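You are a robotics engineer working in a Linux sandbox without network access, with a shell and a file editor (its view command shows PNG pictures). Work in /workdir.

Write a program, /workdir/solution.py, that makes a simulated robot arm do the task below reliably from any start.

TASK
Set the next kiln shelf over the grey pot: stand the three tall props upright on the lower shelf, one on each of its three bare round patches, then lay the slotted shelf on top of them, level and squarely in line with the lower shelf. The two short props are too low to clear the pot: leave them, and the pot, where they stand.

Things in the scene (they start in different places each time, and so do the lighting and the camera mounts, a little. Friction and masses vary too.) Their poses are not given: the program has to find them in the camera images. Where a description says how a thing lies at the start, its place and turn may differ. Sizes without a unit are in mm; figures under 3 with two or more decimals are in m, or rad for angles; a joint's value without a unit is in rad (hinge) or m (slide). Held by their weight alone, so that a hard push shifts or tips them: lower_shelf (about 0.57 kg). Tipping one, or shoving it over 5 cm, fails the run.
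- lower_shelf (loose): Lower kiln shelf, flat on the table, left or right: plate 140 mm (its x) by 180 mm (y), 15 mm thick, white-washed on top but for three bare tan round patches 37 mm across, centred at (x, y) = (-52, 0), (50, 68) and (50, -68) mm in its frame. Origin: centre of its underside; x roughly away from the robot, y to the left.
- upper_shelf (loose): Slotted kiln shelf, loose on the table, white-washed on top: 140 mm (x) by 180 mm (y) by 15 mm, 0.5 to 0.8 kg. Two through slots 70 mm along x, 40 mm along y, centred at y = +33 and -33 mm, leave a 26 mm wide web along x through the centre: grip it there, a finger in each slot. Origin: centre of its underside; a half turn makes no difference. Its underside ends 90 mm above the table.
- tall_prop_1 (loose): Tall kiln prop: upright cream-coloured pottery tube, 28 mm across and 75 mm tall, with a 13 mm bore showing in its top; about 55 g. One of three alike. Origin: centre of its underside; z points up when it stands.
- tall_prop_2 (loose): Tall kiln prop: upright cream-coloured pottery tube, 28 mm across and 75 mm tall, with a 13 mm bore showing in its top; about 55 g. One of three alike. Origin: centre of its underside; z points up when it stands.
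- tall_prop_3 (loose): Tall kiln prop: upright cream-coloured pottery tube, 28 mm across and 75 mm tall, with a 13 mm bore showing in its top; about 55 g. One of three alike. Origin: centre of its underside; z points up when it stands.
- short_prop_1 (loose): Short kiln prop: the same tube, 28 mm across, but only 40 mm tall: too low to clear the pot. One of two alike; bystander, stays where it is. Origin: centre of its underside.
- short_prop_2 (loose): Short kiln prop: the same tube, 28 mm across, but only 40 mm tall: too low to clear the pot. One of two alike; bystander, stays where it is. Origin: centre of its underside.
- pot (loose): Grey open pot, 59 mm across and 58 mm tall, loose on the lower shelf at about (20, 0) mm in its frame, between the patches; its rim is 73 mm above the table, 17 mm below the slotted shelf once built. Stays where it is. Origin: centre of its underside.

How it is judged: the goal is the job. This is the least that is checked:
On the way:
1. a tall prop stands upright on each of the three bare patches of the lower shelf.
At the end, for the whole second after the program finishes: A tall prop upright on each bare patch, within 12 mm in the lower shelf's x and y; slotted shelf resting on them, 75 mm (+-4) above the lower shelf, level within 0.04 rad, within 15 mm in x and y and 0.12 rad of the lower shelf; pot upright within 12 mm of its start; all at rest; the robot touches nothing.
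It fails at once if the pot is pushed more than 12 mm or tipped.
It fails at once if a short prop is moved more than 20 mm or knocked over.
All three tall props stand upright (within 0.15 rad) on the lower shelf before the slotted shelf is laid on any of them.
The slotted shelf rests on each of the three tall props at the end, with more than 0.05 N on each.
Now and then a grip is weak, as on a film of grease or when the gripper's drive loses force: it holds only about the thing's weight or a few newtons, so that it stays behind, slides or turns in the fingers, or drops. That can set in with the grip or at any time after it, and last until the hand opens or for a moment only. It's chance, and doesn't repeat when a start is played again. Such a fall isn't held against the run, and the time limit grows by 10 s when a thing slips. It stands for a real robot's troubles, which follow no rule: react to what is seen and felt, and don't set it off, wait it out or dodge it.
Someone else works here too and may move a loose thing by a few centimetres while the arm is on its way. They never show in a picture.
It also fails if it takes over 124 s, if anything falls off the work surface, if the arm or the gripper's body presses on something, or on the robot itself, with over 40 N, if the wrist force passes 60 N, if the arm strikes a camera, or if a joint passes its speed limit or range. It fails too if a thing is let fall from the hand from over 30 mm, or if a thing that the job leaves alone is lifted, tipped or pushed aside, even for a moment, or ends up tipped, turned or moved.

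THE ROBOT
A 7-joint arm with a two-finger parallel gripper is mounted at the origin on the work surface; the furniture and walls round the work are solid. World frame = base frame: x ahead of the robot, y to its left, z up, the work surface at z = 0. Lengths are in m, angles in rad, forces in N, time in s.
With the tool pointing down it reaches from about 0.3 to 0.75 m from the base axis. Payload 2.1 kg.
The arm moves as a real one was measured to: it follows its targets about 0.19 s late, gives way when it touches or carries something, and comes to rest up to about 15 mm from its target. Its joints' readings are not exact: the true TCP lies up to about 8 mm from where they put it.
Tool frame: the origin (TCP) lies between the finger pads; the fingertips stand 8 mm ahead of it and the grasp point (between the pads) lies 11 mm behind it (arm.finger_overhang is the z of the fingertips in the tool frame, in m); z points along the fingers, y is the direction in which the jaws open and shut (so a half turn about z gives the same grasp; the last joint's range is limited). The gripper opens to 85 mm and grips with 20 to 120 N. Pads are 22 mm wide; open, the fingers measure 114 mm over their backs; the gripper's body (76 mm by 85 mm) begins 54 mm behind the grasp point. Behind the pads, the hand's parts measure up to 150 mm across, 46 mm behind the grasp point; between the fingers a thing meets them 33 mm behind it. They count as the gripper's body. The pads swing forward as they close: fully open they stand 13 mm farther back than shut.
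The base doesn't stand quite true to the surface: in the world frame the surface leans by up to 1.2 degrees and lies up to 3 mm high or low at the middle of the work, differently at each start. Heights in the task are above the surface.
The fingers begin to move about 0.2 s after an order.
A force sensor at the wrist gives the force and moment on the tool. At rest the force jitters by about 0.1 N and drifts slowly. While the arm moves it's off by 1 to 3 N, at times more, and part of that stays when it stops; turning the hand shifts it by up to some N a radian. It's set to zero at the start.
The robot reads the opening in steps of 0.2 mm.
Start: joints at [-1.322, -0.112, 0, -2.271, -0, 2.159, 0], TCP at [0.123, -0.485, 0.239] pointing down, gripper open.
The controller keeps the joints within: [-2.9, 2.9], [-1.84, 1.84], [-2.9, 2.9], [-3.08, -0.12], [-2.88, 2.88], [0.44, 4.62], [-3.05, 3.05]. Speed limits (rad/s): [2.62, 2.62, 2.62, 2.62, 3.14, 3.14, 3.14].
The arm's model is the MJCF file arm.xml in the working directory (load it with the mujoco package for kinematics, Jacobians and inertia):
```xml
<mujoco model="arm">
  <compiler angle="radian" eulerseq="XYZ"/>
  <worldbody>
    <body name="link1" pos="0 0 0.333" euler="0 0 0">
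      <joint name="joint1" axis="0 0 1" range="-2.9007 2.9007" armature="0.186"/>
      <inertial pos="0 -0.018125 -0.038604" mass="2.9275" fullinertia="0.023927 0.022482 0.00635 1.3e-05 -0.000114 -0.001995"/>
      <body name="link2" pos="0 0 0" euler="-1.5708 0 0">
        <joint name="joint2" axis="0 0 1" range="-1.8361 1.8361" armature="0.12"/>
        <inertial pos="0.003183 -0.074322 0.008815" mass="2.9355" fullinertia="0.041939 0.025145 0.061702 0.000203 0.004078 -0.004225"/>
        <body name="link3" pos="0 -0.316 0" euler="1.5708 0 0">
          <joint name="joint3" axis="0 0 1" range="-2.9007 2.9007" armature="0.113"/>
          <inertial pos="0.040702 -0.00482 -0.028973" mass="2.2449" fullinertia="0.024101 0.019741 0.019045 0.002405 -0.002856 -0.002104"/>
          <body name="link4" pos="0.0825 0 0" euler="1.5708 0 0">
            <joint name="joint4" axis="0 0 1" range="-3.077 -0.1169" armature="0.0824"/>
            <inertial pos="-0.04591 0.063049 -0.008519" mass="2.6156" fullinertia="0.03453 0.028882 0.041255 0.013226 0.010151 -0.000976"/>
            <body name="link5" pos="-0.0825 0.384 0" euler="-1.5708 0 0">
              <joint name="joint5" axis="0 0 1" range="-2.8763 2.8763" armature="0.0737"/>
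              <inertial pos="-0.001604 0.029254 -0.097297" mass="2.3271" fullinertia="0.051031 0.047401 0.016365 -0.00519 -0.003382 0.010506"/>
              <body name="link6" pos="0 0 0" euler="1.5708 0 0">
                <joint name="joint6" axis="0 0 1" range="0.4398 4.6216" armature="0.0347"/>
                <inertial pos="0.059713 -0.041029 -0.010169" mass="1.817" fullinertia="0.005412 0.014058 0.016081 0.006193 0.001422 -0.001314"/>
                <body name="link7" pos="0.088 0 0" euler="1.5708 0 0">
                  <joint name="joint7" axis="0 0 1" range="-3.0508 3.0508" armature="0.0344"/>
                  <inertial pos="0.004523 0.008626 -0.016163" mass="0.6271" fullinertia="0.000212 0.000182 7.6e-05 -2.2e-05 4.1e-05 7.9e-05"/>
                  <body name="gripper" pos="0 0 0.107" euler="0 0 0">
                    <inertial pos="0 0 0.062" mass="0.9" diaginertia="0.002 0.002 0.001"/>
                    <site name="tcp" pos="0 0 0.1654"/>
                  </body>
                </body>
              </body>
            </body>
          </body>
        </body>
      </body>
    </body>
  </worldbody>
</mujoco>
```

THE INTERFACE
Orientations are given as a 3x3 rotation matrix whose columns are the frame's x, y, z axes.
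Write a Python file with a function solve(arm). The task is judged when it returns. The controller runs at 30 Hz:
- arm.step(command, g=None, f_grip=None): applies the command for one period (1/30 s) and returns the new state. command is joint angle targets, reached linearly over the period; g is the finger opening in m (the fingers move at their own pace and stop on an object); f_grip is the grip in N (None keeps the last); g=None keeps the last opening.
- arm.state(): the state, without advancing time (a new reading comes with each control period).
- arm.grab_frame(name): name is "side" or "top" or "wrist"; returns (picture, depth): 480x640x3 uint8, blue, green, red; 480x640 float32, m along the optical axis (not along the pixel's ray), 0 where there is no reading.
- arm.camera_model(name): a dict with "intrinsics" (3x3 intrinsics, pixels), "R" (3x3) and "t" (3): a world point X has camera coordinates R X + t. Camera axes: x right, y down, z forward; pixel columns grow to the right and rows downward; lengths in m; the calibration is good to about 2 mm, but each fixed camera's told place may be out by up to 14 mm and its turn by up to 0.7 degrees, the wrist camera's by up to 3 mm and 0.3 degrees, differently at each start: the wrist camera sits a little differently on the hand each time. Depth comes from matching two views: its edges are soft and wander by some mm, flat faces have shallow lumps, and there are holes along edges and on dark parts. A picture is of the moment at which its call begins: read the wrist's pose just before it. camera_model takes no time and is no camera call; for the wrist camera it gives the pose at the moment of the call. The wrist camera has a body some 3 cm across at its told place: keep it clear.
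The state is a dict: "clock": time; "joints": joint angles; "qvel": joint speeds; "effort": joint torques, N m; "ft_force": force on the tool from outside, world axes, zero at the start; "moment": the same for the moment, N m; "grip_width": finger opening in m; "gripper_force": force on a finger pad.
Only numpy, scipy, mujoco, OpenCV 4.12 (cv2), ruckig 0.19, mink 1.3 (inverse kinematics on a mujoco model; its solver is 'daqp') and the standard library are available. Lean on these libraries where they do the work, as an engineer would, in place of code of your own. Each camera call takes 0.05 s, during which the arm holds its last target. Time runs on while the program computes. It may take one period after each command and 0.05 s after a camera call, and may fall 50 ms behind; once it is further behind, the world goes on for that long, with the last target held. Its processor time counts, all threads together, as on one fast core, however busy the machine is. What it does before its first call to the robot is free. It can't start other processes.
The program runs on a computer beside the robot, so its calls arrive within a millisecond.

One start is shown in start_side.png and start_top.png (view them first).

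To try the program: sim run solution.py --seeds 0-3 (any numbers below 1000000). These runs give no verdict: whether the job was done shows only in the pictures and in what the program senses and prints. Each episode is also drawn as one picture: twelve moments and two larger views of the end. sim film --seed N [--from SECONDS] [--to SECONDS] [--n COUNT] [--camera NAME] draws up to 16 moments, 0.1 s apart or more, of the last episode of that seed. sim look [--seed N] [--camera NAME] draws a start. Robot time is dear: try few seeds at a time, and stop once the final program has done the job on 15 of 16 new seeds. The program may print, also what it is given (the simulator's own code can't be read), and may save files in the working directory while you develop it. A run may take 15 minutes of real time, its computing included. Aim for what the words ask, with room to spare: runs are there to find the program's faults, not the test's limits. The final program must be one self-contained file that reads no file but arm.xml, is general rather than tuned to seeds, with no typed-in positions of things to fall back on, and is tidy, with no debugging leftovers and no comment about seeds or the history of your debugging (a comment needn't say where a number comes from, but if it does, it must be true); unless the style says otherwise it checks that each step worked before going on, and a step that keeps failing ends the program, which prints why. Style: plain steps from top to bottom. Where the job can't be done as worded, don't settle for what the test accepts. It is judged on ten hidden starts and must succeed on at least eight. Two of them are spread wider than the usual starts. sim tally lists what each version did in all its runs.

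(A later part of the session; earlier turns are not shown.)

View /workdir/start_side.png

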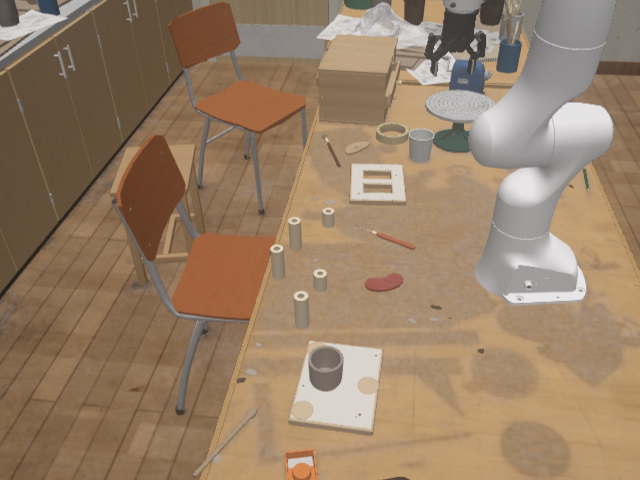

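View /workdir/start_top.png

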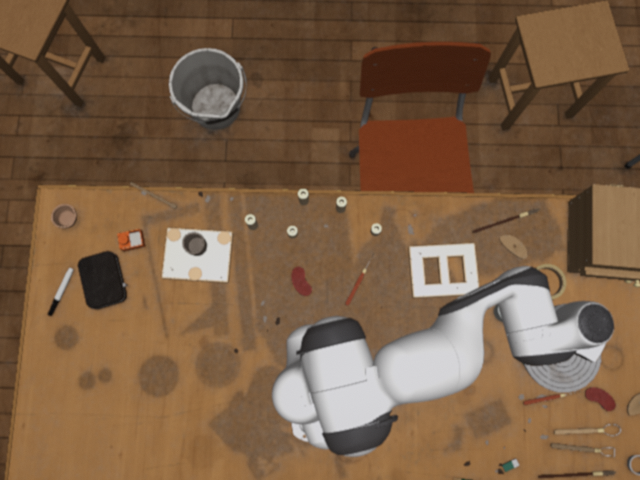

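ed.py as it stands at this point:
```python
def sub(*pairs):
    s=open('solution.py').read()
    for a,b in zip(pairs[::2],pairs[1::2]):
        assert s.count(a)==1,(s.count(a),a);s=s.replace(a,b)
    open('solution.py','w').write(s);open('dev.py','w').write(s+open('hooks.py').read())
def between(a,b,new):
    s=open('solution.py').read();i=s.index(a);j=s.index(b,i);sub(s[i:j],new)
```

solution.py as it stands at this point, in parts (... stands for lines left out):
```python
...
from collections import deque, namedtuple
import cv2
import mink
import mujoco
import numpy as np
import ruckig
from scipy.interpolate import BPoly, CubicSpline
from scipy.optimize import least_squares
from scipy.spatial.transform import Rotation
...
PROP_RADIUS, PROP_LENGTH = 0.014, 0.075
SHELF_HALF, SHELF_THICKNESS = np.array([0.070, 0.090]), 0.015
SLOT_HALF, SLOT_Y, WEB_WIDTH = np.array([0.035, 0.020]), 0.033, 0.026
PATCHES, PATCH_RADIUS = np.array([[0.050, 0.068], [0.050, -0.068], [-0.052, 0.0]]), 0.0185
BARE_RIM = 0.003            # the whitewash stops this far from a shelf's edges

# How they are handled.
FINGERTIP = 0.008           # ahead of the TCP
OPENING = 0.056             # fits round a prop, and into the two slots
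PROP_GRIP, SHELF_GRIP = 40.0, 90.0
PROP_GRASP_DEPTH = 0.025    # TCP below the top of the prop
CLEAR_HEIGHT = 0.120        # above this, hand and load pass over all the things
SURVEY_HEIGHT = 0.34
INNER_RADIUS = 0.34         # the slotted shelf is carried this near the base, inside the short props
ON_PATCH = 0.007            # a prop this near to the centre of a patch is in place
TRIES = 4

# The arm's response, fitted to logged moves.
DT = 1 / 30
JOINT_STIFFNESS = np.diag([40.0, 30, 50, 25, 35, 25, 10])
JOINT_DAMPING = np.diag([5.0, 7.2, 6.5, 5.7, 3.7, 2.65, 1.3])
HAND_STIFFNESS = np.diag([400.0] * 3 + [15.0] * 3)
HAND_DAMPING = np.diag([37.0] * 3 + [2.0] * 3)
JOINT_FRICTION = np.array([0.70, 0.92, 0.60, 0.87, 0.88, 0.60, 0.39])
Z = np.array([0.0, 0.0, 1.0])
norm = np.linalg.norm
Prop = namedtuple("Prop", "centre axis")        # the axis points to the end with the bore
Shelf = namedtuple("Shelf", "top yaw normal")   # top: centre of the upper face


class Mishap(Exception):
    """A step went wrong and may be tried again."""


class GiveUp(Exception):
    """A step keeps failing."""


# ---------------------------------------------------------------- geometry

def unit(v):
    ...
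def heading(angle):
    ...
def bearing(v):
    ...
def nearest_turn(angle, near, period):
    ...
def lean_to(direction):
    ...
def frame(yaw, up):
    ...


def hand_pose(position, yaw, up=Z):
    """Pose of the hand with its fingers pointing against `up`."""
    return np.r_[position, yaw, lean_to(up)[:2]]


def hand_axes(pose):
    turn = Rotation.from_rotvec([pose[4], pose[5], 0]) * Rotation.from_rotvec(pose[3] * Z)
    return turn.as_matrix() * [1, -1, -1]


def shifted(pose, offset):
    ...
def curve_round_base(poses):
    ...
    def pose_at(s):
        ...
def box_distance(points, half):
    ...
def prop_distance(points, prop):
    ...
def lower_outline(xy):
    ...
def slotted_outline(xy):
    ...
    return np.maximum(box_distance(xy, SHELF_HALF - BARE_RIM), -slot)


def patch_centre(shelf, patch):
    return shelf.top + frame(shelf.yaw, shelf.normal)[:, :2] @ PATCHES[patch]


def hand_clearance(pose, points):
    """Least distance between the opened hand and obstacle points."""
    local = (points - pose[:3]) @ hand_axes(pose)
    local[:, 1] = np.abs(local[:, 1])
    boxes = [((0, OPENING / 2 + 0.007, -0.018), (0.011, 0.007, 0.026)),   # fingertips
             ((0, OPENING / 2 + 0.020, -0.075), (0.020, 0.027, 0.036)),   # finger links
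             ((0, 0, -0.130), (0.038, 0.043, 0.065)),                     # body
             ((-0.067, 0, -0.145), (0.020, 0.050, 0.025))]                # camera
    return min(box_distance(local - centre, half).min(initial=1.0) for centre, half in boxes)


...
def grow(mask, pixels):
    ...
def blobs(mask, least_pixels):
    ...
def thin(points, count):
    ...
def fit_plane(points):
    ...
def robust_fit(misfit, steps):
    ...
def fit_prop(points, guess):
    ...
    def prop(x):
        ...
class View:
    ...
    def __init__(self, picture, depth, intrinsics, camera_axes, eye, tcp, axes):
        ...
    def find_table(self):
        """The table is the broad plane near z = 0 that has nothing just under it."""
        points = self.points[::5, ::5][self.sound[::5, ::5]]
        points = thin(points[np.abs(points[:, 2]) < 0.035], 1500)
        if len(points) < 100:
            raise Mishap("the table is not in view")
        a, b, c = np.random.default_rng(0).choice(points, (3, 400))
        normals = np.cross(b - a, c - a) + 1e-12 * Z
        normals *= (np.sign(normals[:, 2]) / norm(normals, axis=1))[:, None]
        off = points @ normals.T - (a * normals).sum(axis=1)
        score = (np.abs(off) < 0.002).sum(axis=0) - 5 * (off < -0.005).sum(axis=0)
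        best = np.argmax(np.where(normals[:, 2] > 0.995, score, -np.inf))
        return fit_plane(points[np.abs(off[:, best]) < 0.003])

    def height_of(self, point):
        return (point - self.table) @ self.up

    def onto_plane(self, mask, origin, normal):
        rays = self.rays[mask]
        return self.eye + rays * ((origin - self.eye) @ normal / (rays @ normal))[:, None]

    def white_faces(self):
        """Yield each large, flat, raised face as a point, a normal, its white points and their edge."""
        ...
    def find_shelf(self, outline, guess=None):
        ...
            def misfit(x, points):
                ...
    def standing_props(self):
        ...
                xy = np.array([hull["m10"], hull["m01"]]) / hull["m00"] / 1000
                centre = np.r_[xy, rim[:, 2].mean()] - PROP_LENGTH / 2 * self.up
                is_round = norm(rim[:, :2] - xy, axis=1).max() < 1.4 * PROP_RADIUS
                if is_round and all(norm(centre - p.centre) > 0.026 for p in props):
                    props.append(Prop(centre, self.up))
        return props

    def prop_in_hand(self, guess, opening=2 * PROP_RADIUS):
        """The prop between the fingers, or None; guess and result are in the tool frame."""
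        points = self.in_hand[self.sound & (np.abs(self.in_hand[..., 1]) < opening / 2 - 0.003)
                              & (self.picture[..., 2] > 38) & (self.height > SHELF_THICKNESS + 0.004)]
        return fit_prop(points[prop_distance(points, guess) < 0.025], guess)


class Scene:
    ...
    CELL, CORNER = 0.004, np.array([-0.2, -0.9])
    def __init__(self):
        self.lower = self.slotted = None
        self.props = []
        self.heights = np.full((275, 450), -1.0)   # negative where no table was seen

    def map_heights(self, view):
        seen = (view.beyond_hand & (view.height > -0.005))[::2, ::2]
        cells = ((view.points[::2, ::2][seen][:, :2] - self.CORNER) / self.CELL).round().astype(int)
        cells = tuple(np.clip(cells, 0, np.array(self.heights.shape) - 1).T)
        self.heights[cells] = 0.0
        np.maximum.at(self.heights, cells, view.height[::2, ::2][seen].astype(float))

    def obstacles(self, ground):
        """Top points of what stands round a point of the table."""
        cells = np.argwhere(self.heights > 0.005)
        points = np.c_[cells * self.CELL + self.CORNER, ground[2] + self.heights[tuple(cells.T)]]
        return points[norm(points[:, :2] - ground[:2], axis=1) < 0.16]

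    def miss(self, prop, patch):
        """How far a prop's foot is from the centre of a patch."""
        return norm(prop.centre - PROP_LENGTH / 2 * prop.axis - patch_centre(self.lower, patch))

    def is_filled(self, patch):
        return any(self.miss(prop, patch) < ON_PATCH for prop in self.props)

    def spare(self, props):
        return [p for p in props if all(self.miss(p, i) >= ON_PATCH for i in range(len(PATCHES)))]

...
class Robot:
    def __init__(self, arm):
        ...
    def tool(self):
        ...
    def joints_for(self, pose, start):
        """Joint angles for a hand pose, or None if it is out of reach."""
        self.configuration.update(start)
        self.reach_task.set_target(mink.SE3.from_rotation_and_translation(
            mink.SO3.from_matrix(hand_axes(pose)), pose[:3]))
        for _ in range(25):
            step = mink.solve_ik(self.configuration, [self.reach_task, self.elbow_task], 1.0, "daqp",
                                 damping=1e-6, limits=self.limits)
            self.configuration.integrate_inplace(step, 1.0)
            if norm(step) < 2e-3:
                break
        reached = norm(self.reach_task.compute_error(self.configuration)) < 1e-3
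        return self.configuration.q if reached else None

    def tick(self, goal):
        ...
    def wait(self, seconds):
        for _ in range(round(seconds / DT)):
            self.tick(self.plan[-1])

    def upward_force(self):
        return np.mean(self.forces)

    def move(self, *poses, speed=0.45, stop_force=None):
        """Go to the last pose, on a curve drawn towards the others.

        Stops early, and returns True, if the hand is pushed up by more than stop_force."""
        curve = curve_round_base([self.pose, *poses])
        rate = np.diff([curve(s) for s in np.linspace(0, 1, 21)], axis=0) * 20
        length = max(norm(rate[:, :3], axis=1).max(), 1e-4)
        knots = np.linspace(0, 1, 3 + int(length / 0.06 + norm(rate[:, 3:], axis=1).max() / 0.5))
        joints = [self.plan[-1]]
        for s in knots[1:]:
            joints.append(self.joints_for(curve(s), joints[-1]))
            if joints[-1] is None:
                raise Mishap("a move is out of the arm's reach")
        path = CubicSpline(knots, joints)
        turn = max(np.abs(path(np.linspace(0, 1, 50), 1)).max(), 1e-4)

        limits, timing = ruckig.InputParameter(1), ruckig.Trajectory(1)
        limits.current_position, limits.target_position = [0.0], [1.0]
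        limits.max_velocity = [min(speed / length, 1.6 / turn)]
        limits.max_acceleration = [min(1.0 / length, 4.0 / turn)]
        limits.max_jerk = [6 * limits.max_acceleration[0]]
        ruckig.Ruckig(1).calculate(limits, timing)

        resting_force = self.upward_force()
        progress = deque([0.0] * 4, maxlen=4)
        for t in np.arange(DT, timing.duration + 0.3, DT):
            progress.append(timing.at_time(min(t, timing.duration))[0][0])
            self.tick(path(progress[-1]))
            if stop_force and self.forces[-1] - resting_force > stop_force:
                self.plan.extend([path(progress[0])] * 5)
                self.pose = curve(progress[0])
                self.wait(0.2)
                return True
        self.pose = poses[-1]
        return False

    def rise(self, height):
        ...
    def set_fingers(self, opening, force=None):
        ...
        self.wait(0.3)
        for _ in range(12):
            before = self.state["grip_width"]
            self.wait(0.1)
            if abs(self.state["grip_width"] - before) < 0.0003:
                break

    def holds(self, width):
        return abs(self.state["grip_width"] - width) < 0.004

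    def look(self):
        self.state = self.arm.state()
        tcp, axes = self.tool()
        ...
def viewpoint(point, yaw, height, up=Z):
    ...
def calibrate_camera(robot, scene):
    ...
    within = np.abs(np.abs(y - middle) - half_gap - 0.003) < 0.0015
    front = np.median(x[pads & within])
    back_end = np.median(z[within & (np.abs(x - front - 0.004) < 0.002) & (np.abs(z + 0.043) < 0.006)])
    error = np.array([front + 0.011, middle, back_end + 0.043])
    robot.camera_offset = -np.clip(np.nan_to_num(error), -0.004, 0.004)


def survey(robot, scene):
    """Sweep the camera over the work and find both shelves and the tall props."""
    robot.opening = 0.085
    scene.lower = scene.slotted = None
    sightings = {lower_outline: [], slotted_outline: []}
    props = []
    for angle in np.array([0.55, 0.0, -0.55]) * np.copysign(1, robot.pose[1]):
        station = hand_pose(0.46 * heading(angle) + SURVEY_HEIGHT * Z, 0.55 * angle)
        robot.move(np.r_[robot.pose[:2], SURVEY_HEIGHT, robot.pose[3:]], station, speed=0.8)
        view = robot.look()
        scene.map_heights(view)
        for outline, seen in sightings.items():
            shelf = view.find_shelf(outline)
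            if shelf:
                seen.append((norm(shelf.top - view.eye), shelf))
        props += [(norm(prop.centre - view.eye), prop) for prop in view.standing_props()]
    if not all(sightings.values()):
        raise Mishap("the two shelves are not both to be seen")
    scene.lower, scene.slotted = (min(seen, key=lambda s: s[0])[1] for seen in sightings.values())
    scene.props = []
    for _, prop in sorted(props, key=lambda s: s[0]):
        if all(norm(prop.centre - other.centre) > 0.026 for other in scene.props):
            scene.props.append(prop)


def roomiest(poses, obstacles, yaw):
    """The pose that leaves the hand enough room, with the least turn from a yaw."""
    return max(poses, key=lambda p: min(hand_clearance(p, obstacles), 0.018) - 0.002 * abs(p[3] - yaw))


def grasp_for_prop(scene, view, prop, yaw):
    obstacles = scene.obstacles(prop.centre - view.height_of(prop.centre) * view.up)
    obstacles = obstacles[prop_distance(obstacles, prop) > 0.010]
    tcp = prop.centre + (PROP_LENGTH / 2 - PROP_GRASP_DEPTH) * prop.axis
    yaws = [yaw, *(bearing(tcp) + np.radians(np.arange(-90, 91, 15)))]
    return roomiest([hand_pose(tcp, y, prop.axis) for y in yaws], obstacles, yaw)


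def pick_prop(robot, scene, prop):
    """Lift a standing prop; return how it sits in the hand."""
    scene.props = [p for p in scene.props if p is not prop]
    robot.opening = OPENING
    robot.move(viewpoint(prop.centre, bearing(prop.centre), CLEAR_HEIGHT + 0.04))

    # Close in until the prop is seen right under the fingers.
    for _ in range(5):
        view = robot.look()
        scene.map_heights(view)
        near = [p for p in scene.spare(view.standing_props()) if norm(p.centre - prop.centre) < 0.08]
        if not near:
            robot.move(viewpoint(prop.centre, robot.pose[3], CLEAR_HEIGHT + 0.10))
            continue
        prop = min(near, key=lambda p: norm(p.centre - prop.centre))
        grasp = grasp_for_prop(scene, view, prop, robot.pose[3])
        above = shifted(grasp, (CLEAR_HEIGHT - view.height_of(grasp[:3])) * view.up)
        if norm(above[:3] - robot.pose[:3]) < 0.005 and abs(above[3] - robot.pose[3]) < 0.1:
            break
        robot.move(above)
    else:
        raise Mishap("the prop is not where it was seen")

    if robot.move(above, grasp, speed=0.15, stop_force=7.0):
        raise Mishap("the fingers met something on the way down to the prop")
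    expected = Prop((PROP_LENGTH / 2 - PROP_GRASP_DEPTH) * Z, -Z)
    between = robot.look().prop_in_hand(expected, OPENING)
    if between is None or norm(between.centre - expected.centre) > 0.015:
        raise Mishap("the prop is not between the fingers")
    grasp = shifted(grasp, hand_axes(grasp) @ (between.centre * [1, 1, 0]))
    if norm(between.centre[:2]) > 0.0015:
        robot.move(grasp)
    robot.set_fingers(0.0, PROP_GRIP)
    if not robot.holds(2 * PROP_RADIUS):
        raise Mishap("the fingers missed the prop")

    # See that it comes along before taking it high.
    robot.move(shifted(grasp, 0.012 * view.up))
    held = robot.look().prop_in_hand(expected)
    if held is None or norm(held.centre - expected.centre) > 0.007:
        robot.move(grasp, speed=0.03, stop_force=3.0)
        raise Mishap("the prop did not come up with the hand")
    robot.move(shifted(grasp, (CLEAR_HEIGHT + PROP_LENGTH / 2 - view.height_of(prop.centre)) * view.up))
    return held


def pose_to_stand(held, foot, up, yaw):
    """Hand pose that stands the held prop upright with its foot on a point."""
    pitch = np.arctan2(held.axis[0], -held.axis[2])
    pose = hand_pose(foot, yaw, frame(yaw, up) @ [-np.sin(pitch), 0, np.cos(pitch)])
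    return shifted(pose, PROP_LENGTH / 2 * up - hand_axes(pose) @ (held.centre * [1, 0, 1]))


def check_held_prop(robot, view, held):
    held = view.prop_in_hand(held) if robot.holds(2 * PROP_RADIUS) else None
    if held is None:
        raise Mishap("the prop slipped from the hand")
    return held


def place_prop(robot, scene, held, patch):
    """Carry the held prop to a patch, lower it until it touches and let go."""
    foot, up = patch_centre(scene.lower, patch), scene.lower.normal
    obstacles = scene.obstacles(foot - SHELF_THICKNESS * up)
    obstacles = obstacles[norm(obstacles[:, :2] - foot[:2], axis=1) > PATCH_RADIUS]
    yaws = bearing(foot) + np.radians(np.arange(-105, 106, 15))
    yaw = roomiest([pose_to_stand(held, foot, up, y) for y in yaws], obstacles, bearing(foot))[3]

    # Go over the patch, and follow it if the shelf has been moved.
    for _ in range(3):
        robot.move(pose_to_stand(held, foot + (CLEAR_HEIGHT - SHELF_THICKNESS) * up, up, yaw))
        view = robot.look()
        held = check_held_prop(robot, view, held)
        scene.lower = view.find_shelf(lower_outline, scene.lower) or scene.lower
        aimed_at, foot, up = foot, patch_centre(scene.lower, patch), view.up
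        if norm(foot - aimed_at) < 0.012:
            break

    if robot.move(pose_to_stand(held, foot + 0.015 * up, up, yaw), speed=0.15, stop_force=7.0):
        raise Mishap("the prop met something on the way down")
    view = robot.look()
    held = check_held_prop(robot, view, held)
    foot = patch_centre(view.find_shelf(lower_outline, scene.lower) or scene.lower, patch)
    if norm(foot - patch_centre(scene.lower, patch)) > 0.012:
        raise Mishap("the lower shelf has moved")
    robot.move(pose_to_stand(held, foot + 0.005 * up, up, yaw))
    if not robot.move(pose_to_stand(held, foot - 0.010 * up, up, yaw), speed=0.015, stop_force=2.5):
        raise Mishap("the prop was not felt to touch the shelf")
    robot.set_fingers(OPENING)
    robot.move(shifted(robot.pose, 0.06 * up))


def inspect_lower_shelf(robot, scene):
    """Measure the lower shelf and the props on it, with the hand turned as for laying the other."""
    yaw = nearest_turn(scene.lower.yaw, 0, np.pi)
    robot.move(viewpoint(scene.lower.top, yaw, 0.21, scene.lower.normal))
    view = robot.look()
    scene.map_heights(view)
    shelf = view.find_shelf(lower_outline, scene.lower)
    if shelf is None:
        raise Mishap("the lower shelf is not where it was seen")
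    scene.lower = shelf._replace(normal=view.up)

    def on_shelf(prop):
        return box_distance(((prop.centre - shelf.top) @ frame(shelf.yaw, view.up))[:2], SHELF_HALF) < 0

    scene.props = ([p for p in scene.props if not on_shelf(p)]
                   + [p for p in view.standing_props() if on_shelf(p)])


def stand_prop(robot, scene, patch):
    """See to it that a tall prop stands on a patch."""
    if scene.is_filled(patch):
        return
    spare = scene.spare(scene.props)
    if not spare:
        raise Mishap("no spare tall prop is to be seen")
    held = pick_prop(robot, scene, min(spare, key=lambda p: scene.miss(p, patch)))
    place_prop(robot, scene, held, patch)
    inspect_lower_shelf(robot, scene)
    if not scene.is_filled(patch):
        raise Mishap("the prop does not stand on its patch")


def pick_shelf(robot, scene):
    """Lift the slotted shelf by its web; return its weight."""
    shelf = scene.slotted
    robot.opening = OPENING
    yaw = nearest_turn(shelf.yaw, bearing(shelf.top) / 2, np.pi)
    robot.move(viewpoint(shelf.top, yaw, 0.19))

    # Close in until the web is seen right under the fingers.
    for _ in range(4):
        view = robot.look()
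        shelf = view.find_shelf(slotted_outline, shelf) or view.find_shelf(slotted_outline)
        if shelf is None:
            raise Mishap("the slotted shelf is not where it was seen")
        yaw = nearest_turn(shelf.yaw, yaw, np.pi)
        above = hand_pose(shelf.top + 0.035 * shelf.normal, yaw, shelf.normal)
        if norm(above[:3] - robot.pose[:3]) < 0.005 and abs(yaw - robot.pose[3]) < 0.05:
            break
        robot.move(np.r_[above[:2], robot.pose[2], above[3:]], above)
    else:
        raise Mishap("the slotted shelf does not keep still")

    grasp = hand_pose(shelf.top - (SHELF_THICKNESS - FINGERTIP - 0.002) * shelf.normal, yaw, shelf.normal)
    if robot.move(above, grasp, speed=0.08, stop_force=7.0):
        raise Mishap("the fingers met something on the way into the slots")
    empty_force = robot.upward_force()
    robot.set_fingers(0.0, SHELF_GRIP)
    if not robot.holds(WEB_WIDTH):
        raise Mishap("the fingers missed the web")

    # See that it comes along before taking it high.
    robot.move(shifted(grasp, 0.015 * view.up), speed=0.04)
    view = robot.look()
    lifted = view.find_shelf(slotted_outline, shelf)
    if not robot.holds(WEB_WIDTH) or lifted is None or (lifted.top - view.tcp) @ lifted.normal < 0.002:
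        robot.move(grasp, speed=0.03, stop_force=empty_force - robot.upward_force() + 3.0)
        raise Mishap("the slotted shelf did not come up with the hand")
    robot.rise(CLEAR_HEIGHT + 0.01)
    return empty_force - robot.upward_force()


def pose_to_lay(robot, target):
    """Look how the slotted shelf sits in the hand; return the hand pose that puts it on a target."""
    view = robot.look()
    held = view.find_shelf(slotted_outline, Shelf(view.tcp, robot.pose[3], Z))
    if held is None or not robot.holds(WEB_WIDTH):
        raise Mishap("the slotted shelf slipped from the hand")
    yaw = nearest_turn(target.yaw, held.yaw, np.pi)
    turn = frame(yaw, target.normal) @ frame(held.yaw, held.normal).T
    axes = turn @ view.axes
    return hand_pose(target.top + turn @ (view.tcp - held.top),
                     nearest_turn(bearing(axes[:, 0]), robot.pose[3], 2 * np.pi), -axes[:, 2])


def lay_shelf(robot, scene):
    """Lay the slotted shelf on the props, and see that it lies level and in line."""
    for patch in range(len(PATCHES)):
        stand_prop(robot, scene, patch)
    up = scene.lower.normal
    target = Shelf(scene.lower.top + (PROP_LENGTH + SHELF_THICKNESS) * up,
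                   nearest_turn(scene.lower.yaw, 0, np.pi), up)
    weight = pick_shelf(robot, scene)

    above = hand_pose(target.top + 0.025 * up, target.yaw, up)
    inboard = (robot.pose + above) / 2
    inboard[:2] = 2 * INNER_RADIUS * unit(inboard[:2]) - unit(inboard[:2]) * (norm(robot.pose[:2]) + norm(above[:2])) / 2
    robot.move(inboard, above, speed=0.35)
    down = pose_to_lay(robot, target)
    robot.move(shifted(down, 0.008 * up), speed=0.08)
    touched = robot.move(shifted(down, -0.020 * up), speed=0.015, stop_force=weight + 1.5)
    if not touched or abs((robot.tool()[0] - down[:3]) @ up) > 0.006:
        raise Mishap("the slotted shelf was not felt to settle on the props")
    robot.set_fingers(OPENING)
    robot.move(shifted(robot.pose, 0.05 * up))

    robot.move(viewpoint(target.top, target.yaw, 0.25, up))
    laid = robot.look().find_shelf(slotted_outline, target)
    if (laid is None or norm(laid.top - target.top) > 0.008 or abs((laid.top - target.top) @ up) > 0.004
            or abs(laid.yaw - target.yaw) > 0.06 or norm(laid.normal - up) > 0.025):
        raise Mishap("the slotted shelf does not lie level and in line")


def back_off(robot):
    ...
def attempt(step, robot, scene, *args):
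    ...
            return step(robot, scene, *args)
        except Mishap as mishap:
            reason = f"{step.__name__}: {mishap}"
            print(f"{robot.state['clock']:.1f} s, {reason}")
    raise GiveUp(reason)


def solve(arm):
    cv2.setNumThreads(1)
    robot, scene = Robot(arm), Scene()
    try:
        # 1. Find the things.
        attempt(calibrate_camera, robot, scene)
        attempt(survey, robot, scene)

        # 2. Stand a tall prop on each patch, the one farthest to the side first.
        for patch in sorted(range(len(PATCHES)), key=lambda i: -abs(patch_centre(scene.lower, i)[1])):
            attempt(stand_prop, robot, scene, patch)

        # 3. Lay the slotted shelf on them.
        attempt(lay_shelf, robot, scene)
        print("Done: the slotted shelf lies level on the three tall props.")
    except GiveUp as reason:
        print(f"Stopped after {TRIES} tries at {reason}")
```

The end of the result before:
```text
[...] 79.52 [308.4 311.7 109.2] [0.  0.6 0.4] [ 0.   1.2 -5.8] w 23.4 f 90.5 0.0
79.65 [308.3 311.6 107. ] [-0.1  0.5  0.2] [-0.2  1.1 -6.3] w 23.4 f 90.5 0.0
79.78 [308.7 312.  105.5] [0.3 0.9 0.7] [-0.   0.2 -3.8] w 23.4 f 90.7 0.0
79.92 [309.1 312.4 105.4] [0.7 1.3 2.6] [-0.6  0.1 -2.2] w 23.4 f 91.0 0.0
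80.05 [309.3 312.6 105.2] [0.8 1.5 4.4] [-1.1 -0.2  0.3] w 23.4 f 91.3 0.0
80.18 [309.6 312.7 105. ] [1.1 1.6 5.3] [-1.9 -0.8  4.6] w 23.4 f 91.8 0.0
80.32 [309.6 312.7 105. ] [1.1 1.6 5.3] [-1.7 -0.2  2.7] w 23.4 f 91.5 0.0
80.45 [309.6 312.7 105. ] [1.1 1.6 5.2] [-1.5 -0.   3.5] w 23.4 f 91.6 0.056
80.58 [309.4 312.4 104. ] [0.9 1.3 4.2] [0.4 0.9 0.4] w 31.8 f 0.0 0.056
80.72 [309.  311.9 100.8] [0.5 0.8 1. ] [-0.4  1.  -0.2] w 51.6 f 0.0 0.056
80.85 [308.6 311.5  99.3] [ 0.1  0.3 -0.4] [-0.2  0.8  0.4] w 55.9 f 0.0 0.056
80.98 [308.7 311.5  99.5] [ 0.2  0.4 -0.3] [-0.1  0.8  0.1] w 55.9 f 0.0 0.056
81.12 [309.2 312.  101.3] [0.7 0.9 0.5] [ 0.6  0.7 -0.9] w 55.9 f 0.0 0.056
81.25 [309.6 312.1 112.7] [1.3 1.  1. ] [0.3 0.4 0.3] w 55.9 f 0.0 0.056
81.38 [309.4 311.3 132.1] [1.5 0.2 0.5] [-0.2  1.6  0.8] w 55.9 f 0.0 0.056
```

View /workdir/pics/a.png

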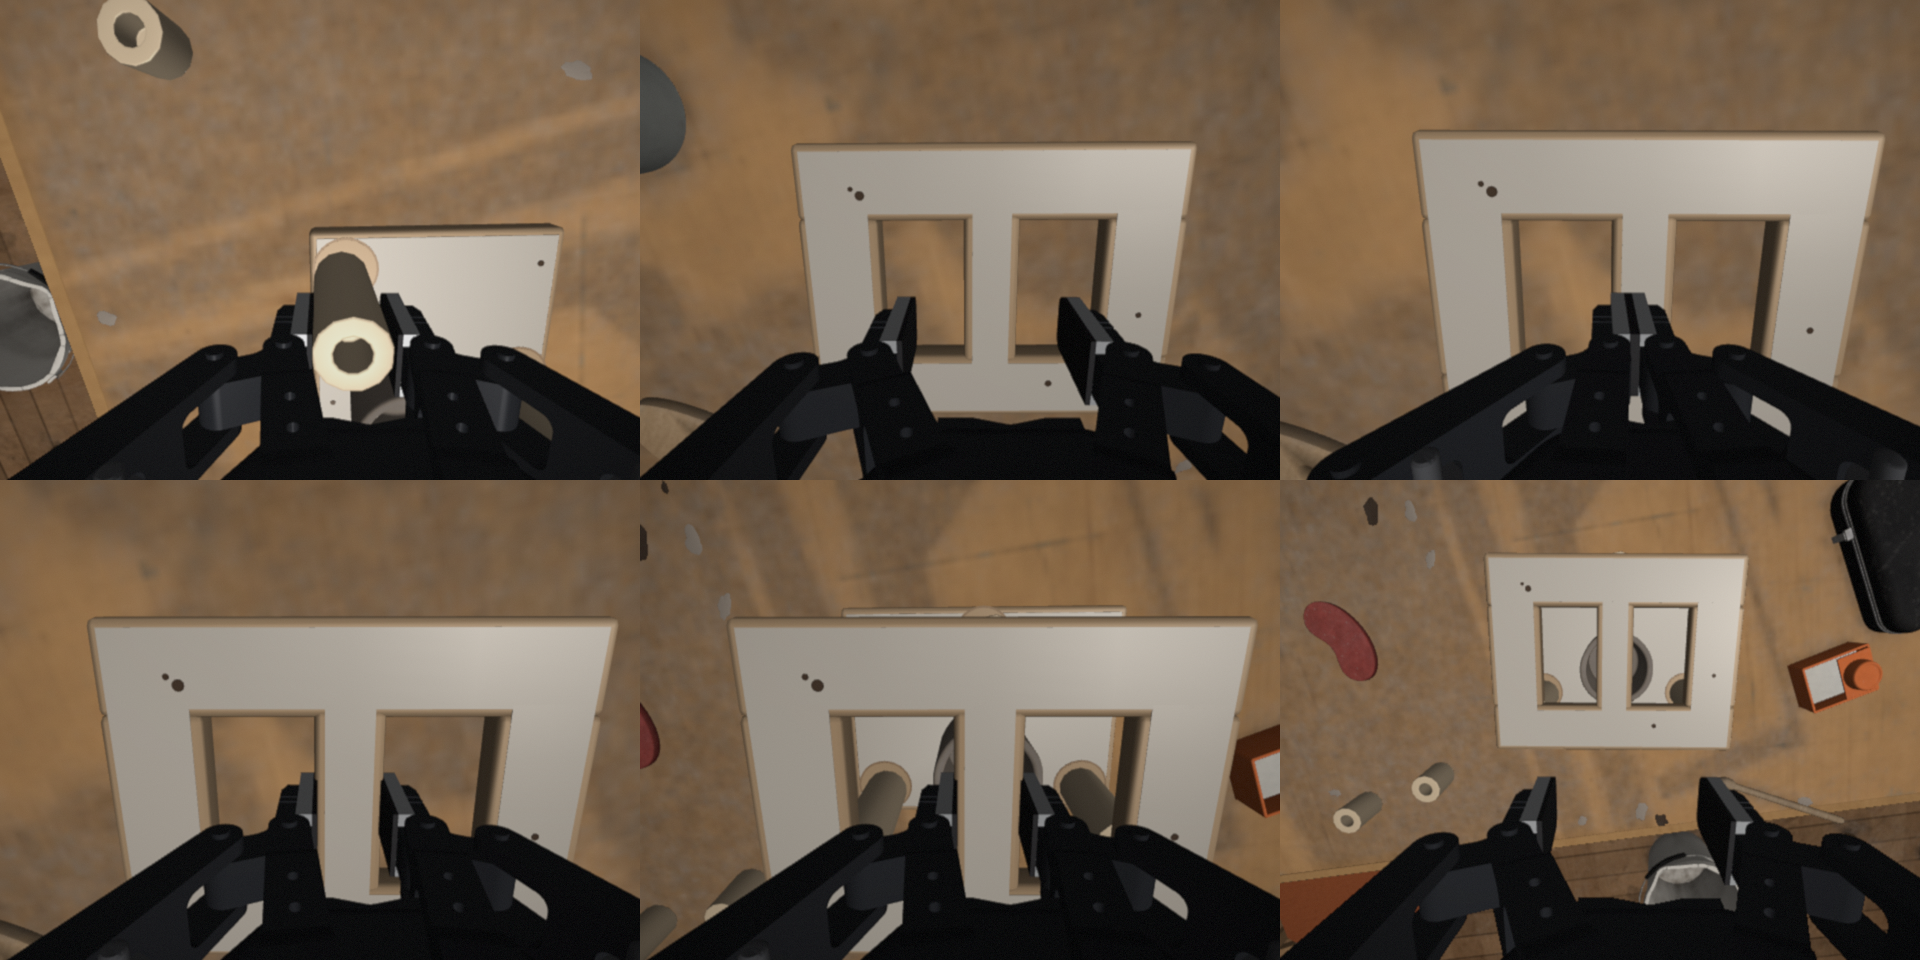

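```bash
cd /workdir; python3 - <<'E'
from ed import *
sub('''class GiveUp(''','''class WeakGrip(Mishap):
    """The grip was weak, and the thing is back where it was."""


class GiveUp(''',
"PROP_GRIP, SHELF_GRIP =","NARROW_OPENING = 0.044      # for a fallen prop, which may lie close to other things\nPROP_GRIP, SHELF_GRIP =",
"SURVEY_HEIGHT = 0.34","SURVEY_HEIGHT = 0.39","INNER_RADIUS = 0.34 ","INNER_RADIUS = 0.32 ",
"ON_PATCH = 0.007","ON_PATCH = 0.008")
between("def hand_clearance","    return min(box",'''def hand_clearance(pose, points, opening=OPENING):
    """Least distance between the opened hand and obstacle points."""
    local = (points - pose[:3]) @ hand_axes(pose)
    local[:, 1] = np.abs(local[:, 1])
    boxes = [((0, opening / 2 + 0.007, -0.018), (0.011, 0.007, 0.026)),   # fingertips
             ((0, opening / 2 + 0.020, -0.075), (0.020, 0.027, 0.036)),   # finger links
             ((0, 0, -0.130), (0.038, 0.043, 0.065)),                     # body
             ((-0.067, 0, -0.145), (0.020, 0.050, 0.025))]                # camera
''')
sub('''def hand_axes(pose):''','''def pitched_pose(position, yaw, pitch, up):
    """Pose of the hand leaning from `up` towards its camera's side."""
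    return hand_pose(position, yaw, frame(yaw, up) @ [-np.sin(pitch), 0, np.cos(pitch)])


def hand_axes(pose):''',
'''            raise Mishap("the table is not in view")''','''            return np.zeros(3), Z''',
'''    def prop_in_hand(''','''    def fallen_props(self):
        """Tall props that lie on the table or on a shelf; the axis may point to either end."""
        props = []
        for floor in (0.0, SHELF_THICKNESS):
            band = self.beyond_hand & (self.height > floor + 0.020) & (self.height < 0.062)
            for blob in blobs(band, 300):
                points = thin(self.points[blob], 600)
                axes = np.linalg.eigh(np.cov(points.T))[1]
                _, width, length = np.ptp(points @ axes, axis=0)
                if not (0.060 < length < 0.090 and width < 0.036):
                    continue
                prop = fit_prop(points, Prop(points.mean(axis=0) - 0.011 * self.up, axes[:, 2]))
                if prop and all(norm(prop.centre - p.centre) > 0.026 for p in props):
                    props.append(prop)
        return props

    def bore_depth(self, prop):
        """How far behind the end that a prop's axis points to the middle of that end is seen."""
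        end = prop.centre + PROP_LENGTH / 2 * prop.axis
        near = self.sound & (norm(self.points - end.astype(np.float32), axis=2) < 0.04)
        on_end = self.onto_plane(near, end, prop.axis)
        behind = norm(self.points[near] - self.eye, axis=1) - norm(on_end - self.eye, axis=1)
        radius = norm(on_end - end, axis=1)
        middle, ring = behind[radius < 0.004], behind[np.abs(radius - 0.010) < 0.002]
        if min(len(middle), len(ring)) < 5:
            raise Mishap("the end of the fallen prop is hidden")
        return np.median(middle) - np.median(ring)

    def prop_in_hand(''',
"        self.props = []\n","        self.props, self.fallen = [], []\n")
between("    def obstacles(self","    def is_filled",'''    def obstacles(self, ground, apart_from=None):
        """Points that fill what stands round a point of the table, but for one prop."""
        cells = np.argwhere(self.heights > 0.005)
        tops = np.c_[cells * self.CELL + self.CORNER, self.heights[tuple(cells.T)]]
        tops = tops[norm(tops[:, :2] - ground[:2], axis=1) < 0.05 + 2.5 * tops[:, 2].clip(0, 0.07)]
        if apart_from:
            tops = tops[prop_distance(tops + ground[2] * Z, apart_from) > 0.008]
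        layers = [tops[tops[:, 2] > drop + 0.005] - drop * Z for drop in (0.0, 0.02, 0.04, 0.06)]
        return np.vstack(layers) + ground[2] * Z

    def free_spots(self, near, room):
        """Points of bare table with room round them, well within reach, the nearest first."""
        bare = cv2.medianBlur(((self.heights >= 0) & (self.heights < 0.004)).astype(np.uint8), 3)
        distance = self.CELL * cv2.distanceTransform(bare, cv2.DIST_L2, 5)
        spots = np.argwhere(distance[::6, ::6] > room) * 6 * self.CELL + self.CORNER
        spots = [np.r_[xy, near[2]] for xy in spots if 0.37 < norm(xy) < 0.56]
        return sorted(spots, key=lambda spot: norm(spot - near))

    def miss(self, prop, patch):
        """How far a standing prop is from the centre of a patch."""
        return norm(np.cross(prop.centre - patch_centre(self.lower, patch), prop.axis))

    def is_over_lower(self, point):
        local = (point - self.lower.top) @ frame(self.lower.yaw, self.lower.normal)
        return box_distance(local[:2], SHELF_HALF) < 0

    def is_covered(self):
        return self.is_over_lower(self.slotted.top)

''')
between("    def move(self","    def rise(",'''    def joint_path(self, poses):
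        """The curve over some poses, its length and the joints along it (None if out of reach)."""
        curve = curve_round_base([self.pose, *poses])
        rate = np.diff([curve(s) for s in np.linspace(0, 1, 21)], axis=0) * 20
        length = max(norm(rate[:, :3], axis=1).max(), 1e-4)
        knots = np.linspace(0, 1, 3 + int(length / 0.06 + norm(rate[:, 3:], axis=1).max() / 0.5))
        joints = [self.plan[-1]]
        for s in knots[1:]:
            joints.append(self.joints_for(curve(s), joints[-1]))
            if joints[-1] is None:
                return curve, length, None
        return curve, length, CubicSpline(knots, joints)

    def can_reach(self, *poses):
        return all(self.joint_path([pose])[2] is not None for pose in poses)

    def move(self, *poses, speed=0.5, stop_force=None):
        """Go to the last pose, on a curve drawn towards the others; more gently with a load.

        Given a stop_force, stops early and returns True if the hand is pushed up by that much
        or loses its load."""
        curve, length, path = self.joint_path(poses)
        if path is None:
            raise Mishap("a move is out of the arm's reach")
        turn = max(np.abs(path(np.linspace(0, 1, 50), 1)).max(), 1e-4)
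        loaded = self.holds()

        limits, timing = ruckig.InputParameter(1), ruckig.Trajectory(1)
        limits.current_position, limits.target_position = [0.0], [1.0]
        limits.max_velocity = [min(speed / length, 1.6 / turn)]
        limits.max_acceleration = [min((0.7 if loaded else 1.4) / length, 4.0 / turn)]
        limits.max_jerk = [6 * limits.max_acceleration[0]]
        ruckig.Ruckig(1).calculate(limits, timing)

        resting_force = self.upward_force()
        progress = deque([0.0] * 4, maxlen=4)
        for t in np.arange(DT, timing.duration + 0.25, DT):
            progress.append(timing.at_time(min(t, timing.duration))[0][0])
            self.tick(path(progress[-1]))
            if stop_force and (self.forces[-1] - resting_force > stop_force or loaded != self.holds()):
                self.plan.extend([path(progress[0])] * 5)
                self.pose = curve(progress[0])
                self.wait(0.2)
                return True
        self.pose = poses[-1]
        return False

''')
between("    def holds(","    def look(",'''    def holds(self):
        """Whether the fingers are shut on something as wide as a prop or the web."""
        return self.opening == 0.0 and WEB_WIDTH - 0.006 < self.state["grip_width"] < 2 * PROP_RADIUS + 0.003

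    def holds_firmly(self):
        return self.holds() and self.state["gripper_force"] > 0.7 * self.grip_force

''')
sub('''        return self.configuration.q if reached else None''','''        wrist_is_clear = norm(self.configuration.data.body("link6").xpos[:2]) > 0.2
        return self.configuration.q if reached and wrist_is_clear else None''')
between("def survey(","def roomiest",'''def survey(robot, scene):
    """Sweep the camera over the work, wider if need be, until the shelves and tall props are found."""
    robot.opening = 0.085
    side = np.copysign(1, robot.pose[1])
    lower, slotted, standing, fallen = [], [], [], []

    def closest_seen(sightings, size):
        """Each thing once, as it was seen from nearest by."""
        things = []
        for thing, _ in sorted(sightings, key=lambda s: norm(s[0][0] - s[1])):
            if all(norm(thing[0] - other[0]) > size for other in things):
                things.append(thing)
        return things

    stations = [(0.43, 0.55), (0.43, 0.0), (0.43, -0.55), (0.42, -1.1), (0.33, 0.0), (0.42, 1.1)]
    for count, (radius, angle) in enumerate(stations, 1):
        station = hand_pose(radius * heading(side * angle) + SURVEY_HEIGHT * Z, 0.55 * side * angle)
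        robot.move(np.r_[robot.pose[:2], SURVEY_HEIGHT, robot.pose[3], 0, 0], station, speed=0.9)
        view = robot.look()
        scene.map_heights(view)
        for sightings, found in ((lower, [view.find_shelf(lower_outline)]),
                                 (slotted, [view.find_shelf(slotted_outline)]),
                                 (standing, view.standing_props()), (fallen, view.fallen_props())):
            sightings += [(thing, view.eye) for thing in found if thing]
        scene.lower = closest_seen(lower, 1.0)[0] if lower else scene.lower
        scene.slotted = closest_seen(slotted, 1.0)[0] if slotted else scene.slotted
        scene.props, scene.fallen = closest_seen(standing, 0.026), closest_seen(fallen, 0.026)
        if slotted and scene.lower and scene.is_covered():
            return
        if lower and slotted and len(scene.props + scene.fallen) >= len(PATCHES) and count >= 2:
            return
    raise Mishap("the two shelves and the three tall props are not all to be seen")


''')
between("def grasp_for_prop","    tcp =",'''def grasp_for_prop(scene, view, prop, yaw):
    obstacles = scene.obstacles(view.ground_under(prop.centre), apart_from=prop)
''')
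sub('''    def onto_plane(''','''    def ground_under(self, point):
        return point - self.height_of(point) * self.up

    def onto_plane(''',
'''def pick_prop(robot, scene, prop):''','''def grip_prop(robot, expected):
    """Shut the fingers on a prop and see that it comes up with them; return how it sits in the hand."""
    grasp = robot.pose
    robot.set_fingers(0.0, PROP_GRIP)
    if not robot.holds():
        raise Mishap("the fingers missed the prop")
    robot.move(shifted(grasp, 0.012 * Z))
    held = robot.look().prop_in_hand(expected)
    if held is None or norm(held.centre - expected.centre) > 0.008 or not robot.holds_firmly():
        robot.move(grasp, speed=0.03, stop_force=3.0)
        raise WeakGrip("the prop is not held fast")
    return held


def pick_prop(robot, scene, prop):''',
"    scene.props = [p for p in scene.props if p is not prop]\n","    others = [p for p in scene.props if p is not prop]\n")
between('''    robot.set_fingers(0.0, PROP_GRIP)
    if not robot.holds(2''',"def check_held_prop",'''    held = grip_prop(robot, expected)
    scene.props = others
    robot.move(shifted(grasp, (CLEAR_HEIGHT + PROP_LENGTH / 2 - view.height_of(prop.centre)) * Z))
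    return held


def pose_to_stand(held, foot, up, yaw):
    """Hand pose that stands the held prop upright with its foot on a point."""
    pose = pitched_pose(foot + PROP_LENGTH / 2 * up, yaw, np.arctan2(held.axis[0], -held.axis[2]), up)
    return shifted(pose, -hand_axes(pose) @ held.centre)


''')
sub("if robot.holds(2 * PROP_RADIUS) else","if robot.holds() else")
between("def place_prop","def inspect_lower",'''def set_prop_down(robot, pose, opening):
    """Lower the held prop through a pose until it is felt to touch; let go and draw back."""
    robot.move(shifted(pose, 0.005 * Z))
    touched = robot.move(shifted(pose, -0.012 * Z), speed=0.015, stop_force=2.5)
    if not (touched and robot.holds()):
        raise Mishap("the prop was not felt to touch down")
    robot.set_fingers(opening)
    robot.move(shifted(robot.pose, -0.06 * hand_axes(robot.pose)[:, 2]))


def place_prop(robot, scene, held, patch):
    """Carry the held prop to a patch and stand it there."""
    foot, up = patch_centre(scene.lower, patch), scene.lower.normal
    obstacles = scene.obstacles(foot - SHELF_THICKNESS * up)
    obstacles = obstacles[norm(obstacles[:, :2] - foot[:2], axis=1) > 2 * PROP_RADIUS] - foot
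    yaw = bearing(foot)

    # Go over the patch; aim again if the shelf has been moved or the prop has shifted in the hand.
    for _ in range(3):
        yaws = [yaw, *(bearing(foot) + np.radians(np.arange(-105, 106, 15)))]
        aim = roomiest([pose_to_stand(held, foot, up, y) for y in yaws], obstacles + foot, yaw)
        yaw = aim[3]
        robot.move(shifted(aim, (CLEAR_HEIGHT - SHELF_THICKNESS) * Z), speed=0.3)
        view = robot.look()
        held = check_held_prop(robot, view, held)
        scene.lower = check_lower_shelf(scene, view)
        foot, up = patch_centre(scene.lower, patch), scene.lower.normal
        if norm(pose_to_stand(held, foot, up, yaw)[:3] - aim[:3]) < 0.012:
            break

    if robot.move(pose_to_stand(held, foot + 0.015 * up, up, yaw), speed=0.15, stop_force=7.0):
        raise Mishap("the prop slipped or met something on the way down")
    view = robot.look()
    held = check_held_prop(robot, view, held)
    seen_foot = patch_centre(view.find_shelf(lower_outline, scene.lower) or scene.lower, patch)
    if norm(seen_foot - foot) > 0.012:
        raise Mishap("the lower shelf has moved")
    set_prop_down(robot, pose_to_stand(held, seen_foot, up, yaw), OPENING)


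def examine_fallen_prop(robot, scene, prop):
    """Look at one end of a fallen prop; return the prop with its axis to the bore, and the view."""
    robot.opening = 0.085
    yaw = nearest_turn(bearing(prop.axis), bearing(prop.centre), np.pi)
    for turn in (0.0, np.copysign(np.pi, bearing(prop.centre) - yaw)):
        pose = pitched_pose(prop.centre + 0.11 * Z, yaw + turn, 0.0, Z)
        robot.move(pose)
        view = robot.look()
        scene.map_heights(view)
        return prop, view


''')
sub('''def set_prop_down(''','''def check_lower_shelf(scene, view):
    shelf = view.find_shelf(lower_outline, scene.lower)
    if shelf is None:
        raise Mishap("the lower shelf is not where it was seen")
    return shelf


def set_prop_down(''')
between("def inspect_lower","def stand_prop",'''def inspect_lower_shelf(robot, scene):
    """Measure the lower shelf and the props on it in one picture."""
    robot.move(viewpoint(scene.lower.top, scene.lower.yaw, 0.21, scene.lower.normal))
    view = robot.look()
    scene.map_heights(view)
    elsewhere = [p for p in scene.props if not scene.is_over_lower(p.centre)]
    scene.lower = check_lower_shelf(scene, view)
    scene.props = elsewhere + [p for p in view.standing_props() if scene.is_over_lower(p.centre)]


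''')
between("def pick_shelf","def pose_to_lay",'''def pick_shelf(robot, scene):
    """Lift the slotted shelf by its web; return its weight."""
    shelf = scene.slotted
    robot.opening = OPENING
    yaw = nearest_turn(shelf.yaw, bearing(shelf.top) / 4, np.pi)
    robot.move(viewpoint(shelf.top, yaw, 0.19), speed=0.7)

    # Close in until the web is seen right under the fingers.
    for _ in range(5):
        view = robot.look()
        shelf = view.find_shelf(slotted_outline, shelf) or view.find_shelf(slotted_outline)
        if shelf is None:
            raise Mishap("the slotted shelf is not where it was seen")
        scene.slotted = shelf
        yaw = nearest_turn(shelf.yaw, yaw, np.pi)
        above = hand_pose(shelf.top + 0.025 * shelf.normal, yaw, shelf.normal)
        if norm(above[:3] - robot.pose[:3]) < 0.008 and abs(yaw - robot.pose[3]) < 0.05:
            break
        robot.move(np.r_[above[:2], robot.pose[2], above[3:]], above)
    else:
        raise Mishap("the slotted shelf does not keep still")

    grasp = hand_pose(shelf.top - (SHELF_THICKNESS - FINGERTIP - 0.002) * shelf.normal, yaw, shelf.normal)
    if robot.move(above, grasp, speed=0.08, stop_force=7.0):
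        raise Mishap("the fingers met something on the way into the slots")
    empty_force = robot.upward_force()
    robot.set_fingers(0.0, SHELF_GRIP)
    if not robot.holds():
        raise Mishap("the fingers missed the web")

    # See that it comes up with the hand before taking it high.
    robot.move(shifted(grasp, 0.015 * Z), speed=0.04)
    weight = max(empty_force - robot.upward_force(), 0.0)
    view = robot.look()
    lifted = view.find_shelf(slotted_outline, shelf)
    if not robot.holds_firmly() or lifted is None or (lifted.top - view.tcp) @ lifted.normal < 0.001:
        if robot.holds():
            robot.move(grasp, speed=0.03, stop_force=weight + 2.0)
        raise WeakGrip("the slotted shelf is not held fast")
    robot.rise(CLEAR_HEIGHT + 0.01)
    return max(weight, empty_force - robot.upward_force())


''')
sub("not robot.holds(WEB_WIDTH):","not robot.holds():")
between("def lay_shelf","def solve(",'''def lies_true(robot, target):
    """Look whether the slotted shelf lies level, at its height and in line."""
    robot.move(hand_pose(target.top + 0.05 * Z, target.yaw, target.normal))
    view = robot.look()
    laid = view.find_shelf(slotted_outline, target)
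    return (laid is not None and norm(laid.top - target.top) < 0.008 and abs(laid.yaw - target.yaw) < 0.05
            and abs(laid.top[2] - target.top[2]) < 0.003 and norm(laid.normal - target.normal) < 0.02)


def lay_shelf(robot, scene):
    """Lay the slotted shelf on the props, or put it straight if it has dropped onto them."""
    if not scene.is_covered():
        for patch in range(len(PATCHES)):
            stand_prop(robot, scene, patch)
        # Measure the lower shelf from where the hand will be, so that the arm's errors cancel.
        robot.move(hand_pose(scene.lower.top + 0.115 * Z, scene.lower.yaw, scene.lower.normal))
        scene.lower = check_lower_shelf(scene, robot.look())
    up = scene.lower.normal
    target = scene.lower._replace(top=scene.lower.top + (PROP_LENGTH + SHELF_THICKNESS) * up)
    if scene.is_covered():
        if norm(scene.slotted.normal - up) > 0.06 or scene.slotted.top[2] < target.top[2] - 0.012:
            raise GiveUp("the slotted shelf has come down askew, and not on all three props")
        if lies_true(robot, target):
            return

    weight = pick_shelf(robot, scene)
    above = hand_pose(target.top + 0.018 * up, nearest_turn(target.yaw, 0, np.pi), up)
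    via = (robot.pose + above) / 2
    if robot.pose[1] * above[1] < 0:
        mean_radius = (norm(robot.pose[:2]) + norm(above[:2])) / 2
        inward = 2 * INNER_RADIUS - mean_radius if abs(bearing(robot.pose)) > 0.4 else INNER_RADIUS
        via[:2], via[3] = inward * unit(via[:2]), -via[3]
    robot.move(via, above, speed=0.4)

    down = pose_to_lay(robot, target)
    robot.move(shifted(down, 0.006 * up), speed=0.08)
    touched = robot.holds() and robot.move(shifted(down, -0.020 * up), speed=0.015, stop_force=weight + 1.5)
    if not (touched and robot.holds()) or abs((robot.tool()[0] - down[:3]) @ up) > 0.006:
        raise Mishap("the slotted shelf was not felt to settle on the props")
    robot.set_fingers(OPENING)
    robot.move(shifted(robot.pose, 0.03 * up))
    if not lies_true(robot, target):
        raise Mishap("the slotted shelf does not lie level and in line")


def back_off(robot):
    """Set down whatever is still in the hand, let go and rise clear."""
    if robot.holds() and not robot.touching:
        robot.move(shifted(robot.pose, -robot.pose[2] * Z), speed=0.04, stop_force=4.0)
    if robot.opening == 0.0 and robot.state["grip_width"] > 0.01:
        robot.set_fingers(min(robot.state["grip_width"] + 0.02, 0.085))
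    robot.rise(max(CLEAR_HEIGHT + 0.02, min(robot.pose[2] + 0.05, SURVEY_HEIGHT)))


def attempt(step, robot, scene, *args):
    """Do a step; after a mishap, look the work over afresh and try again."""
    last = None
    for _ in range(TRIES):
        try:
            if last:
                back_off(robot)
            if last and scene.lower and step is not survey and not isinstance(last, WeakGrip):
                survey(robot, scene)
                if not scene.is_covered() and any(scene.is_over_lower(p.centre) for p in scene.props):
                    inspect_lower_shelf(robot, scene)
            return step(robot, scene, *args)
        except Mishap as mishap:
            last = mishap
            print(f"{robot.state['clock']:.1f} s, {step.__name__}: {mishap}")
    raise GiveUp(f"{step.__name__} failed {TRIES} times, the last time because {last}")


''')
sub('''print(f"Stopped after {TRIES} tries at {reason}")''','''print(f"Stopped: {reason}.")''',
"    if robot.holds() and not robot.touching:\n","    if robot.holds():\n",
'''        raise WeakGrip("the prop''','''        robot.set_fingers(NARROW_OPENING)
        raise WeakGrip("the prop''',
'''stop_force=weight + 2.0)
''','''stop_force=weight + 2.0)
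            robot.set_fingers(OPENING)
''')
E
cat > drop1.py <<'E'

def _sv(arm):
    robot, scene = Robot(arm), Scene()
    calibrate_camera(robot,scene);survey(robot,scene)
    for k in range(2):
        p=max(scene.props,key=lambda p:scene.miss(p,0));held=pick_prop(robot,scene,p)
        t0=robot.state['clock'];tk=Robot.tick
        def t(s,g):
            if s.state['clock']>t0+.1+.4*k:s.opening=.04
            tk(s,g)
        Robot.tick=t
        robot.move(hand_pose(patch_centre(scene.lower,2)+.15*Z,0),speed=.3);Robot.tick=tk
        survey(robot,scene);print(len(_F),len(scene.props),[(f.centre*1e3,f.axis*10) for f in scene.fallen])
    for f in scene.fallen:
        yaw=nearest_turn(bearing(f.axis),bearing(f.centre),np.pi)
        y2=nearest_turn(yaw+np.pi/2,bearing(f.centre),np.pi)
        for pose in (pitched_pose(f.centre+.1*Z,yaw,.78,Z),pitched_pose(f.centre+.1*Z,yaw,0,Z),pitched_pose(f.centre+.1*Z,yaw,-.78,Z),viewpoint(f.centre+.14*f.axis,y2,.12),viewpoint(f.centre-.14*f.axis,y2,.12)):
            if robot.can_reach(pose):robot.move(pose);robot.look();print('view',len(_F)-1)
            else:print('no reach')
E
cat dev.py drop1.py > t.py; python3 -m pyflakes solution.py 2>&1 | head; python3 -c "import solution"; rm -f d/r1407*; sim run t.py --seeds 3-4
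```

```text
seed 3: stopped at 22.75 s: the program stopped with an error, or used up its computing time (22.75 s)
  peaks (forces smoothed over 0.04 s; joint_speed as a share of its limit): {'wrist_N': 2.75, 'joint_speed': 0.43}; upsets: ['tall_prop_1 was moved 25 mm at 4.2 s']
  printed:
    Traceback (most recent call last):
      File "/workdir/t.py", line 948, in solve
        try:_sv(arm)
            ~~~^^^^^
      File "/workdir/t.py", line 957, in _sv
        p=max(scene.props,key=lambda p:scene.miss(p,0));held=pick_prop(robot,scene,p)
                                                             ~~~~~~~~~^^^^^^^^^^^^^^^
      File "/workdir/t.py", line 662, in pick_prop
        held = grip_prop(robot, expected)
      File "/workdir/t.py", line 626, in grip_prop
        raise WeakGrip("the prop is not held fast")
    program.WeakGrip: the prop is not held fast
      7.3 #5 inhand (array([ 1. , -2.2, 13.1]), array([   8.9,    7.3, -999.9])) w 55.9
      9.1 #6 inhand (array([-0.2, -0.1, 13.1]), array([    1.3,     0.3, -1000. ])) w 25.7
    9 3 []
     19.6 #11 inhand (array([ 1.2, -2.3, 13.2]), array([    4.7,     5.1, -1000. ])) w 55.9
     21.4 #12 inhand None w 26.7
    tag 1407 cam [1.5 0.7 0.8] end  22.8
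seed 4: ran (47.27 s, 0.05 s of it while the program computed)
  peaks (forces smoothed over 0.04 s; joint_speed as a share of its limit): {'wrist_N': 2.87, 'joint_speed': 0.51}
  printed:
      7.2 #5 inhand (array([ 1.3, -2.1, 13. ]), array([    1.8,     1.5, -1000. ])) w 55.9
      9.0 #6 inhand (array([ 0.2, -0. , 12.8]), array([    2.6,    -0.3, -1000. ])) w 25.7
    9 2 [(array([461.4, -20.5,  15.2]), array([-0.4, 10. , -0.4]))]
     19.5 #11 inhand (array([ 1.6, -2.7, 12.9]), array([   3.8,    9.9, -999.9])) w 55.9
     21.3 #12 inhand (array([ 0.6, -0.1, 12.7]), array([    3.5,    -1.2, -1000. ])) w 25.7
    15 1 [(array([406.3, 171.8,  31.2]), array([-0.4, 10. , -0.1])), (array([462.5, -20.5,  14.9]), array([-0.8, 10. , -0.1]))]
    view 15
    view 16
    view 17
    view 18
    view 19
    view 20
    view 21
    view 22
    view 23
    view 24
    tag 3024 cam [ 1.5  0.5 -3.4] end  45.9
seed 3 drawn, picture: /workdir/pics/film_18_3.png
seed 4 drawn, picture: /workdir/pics/film_18_4.png
2 run
```

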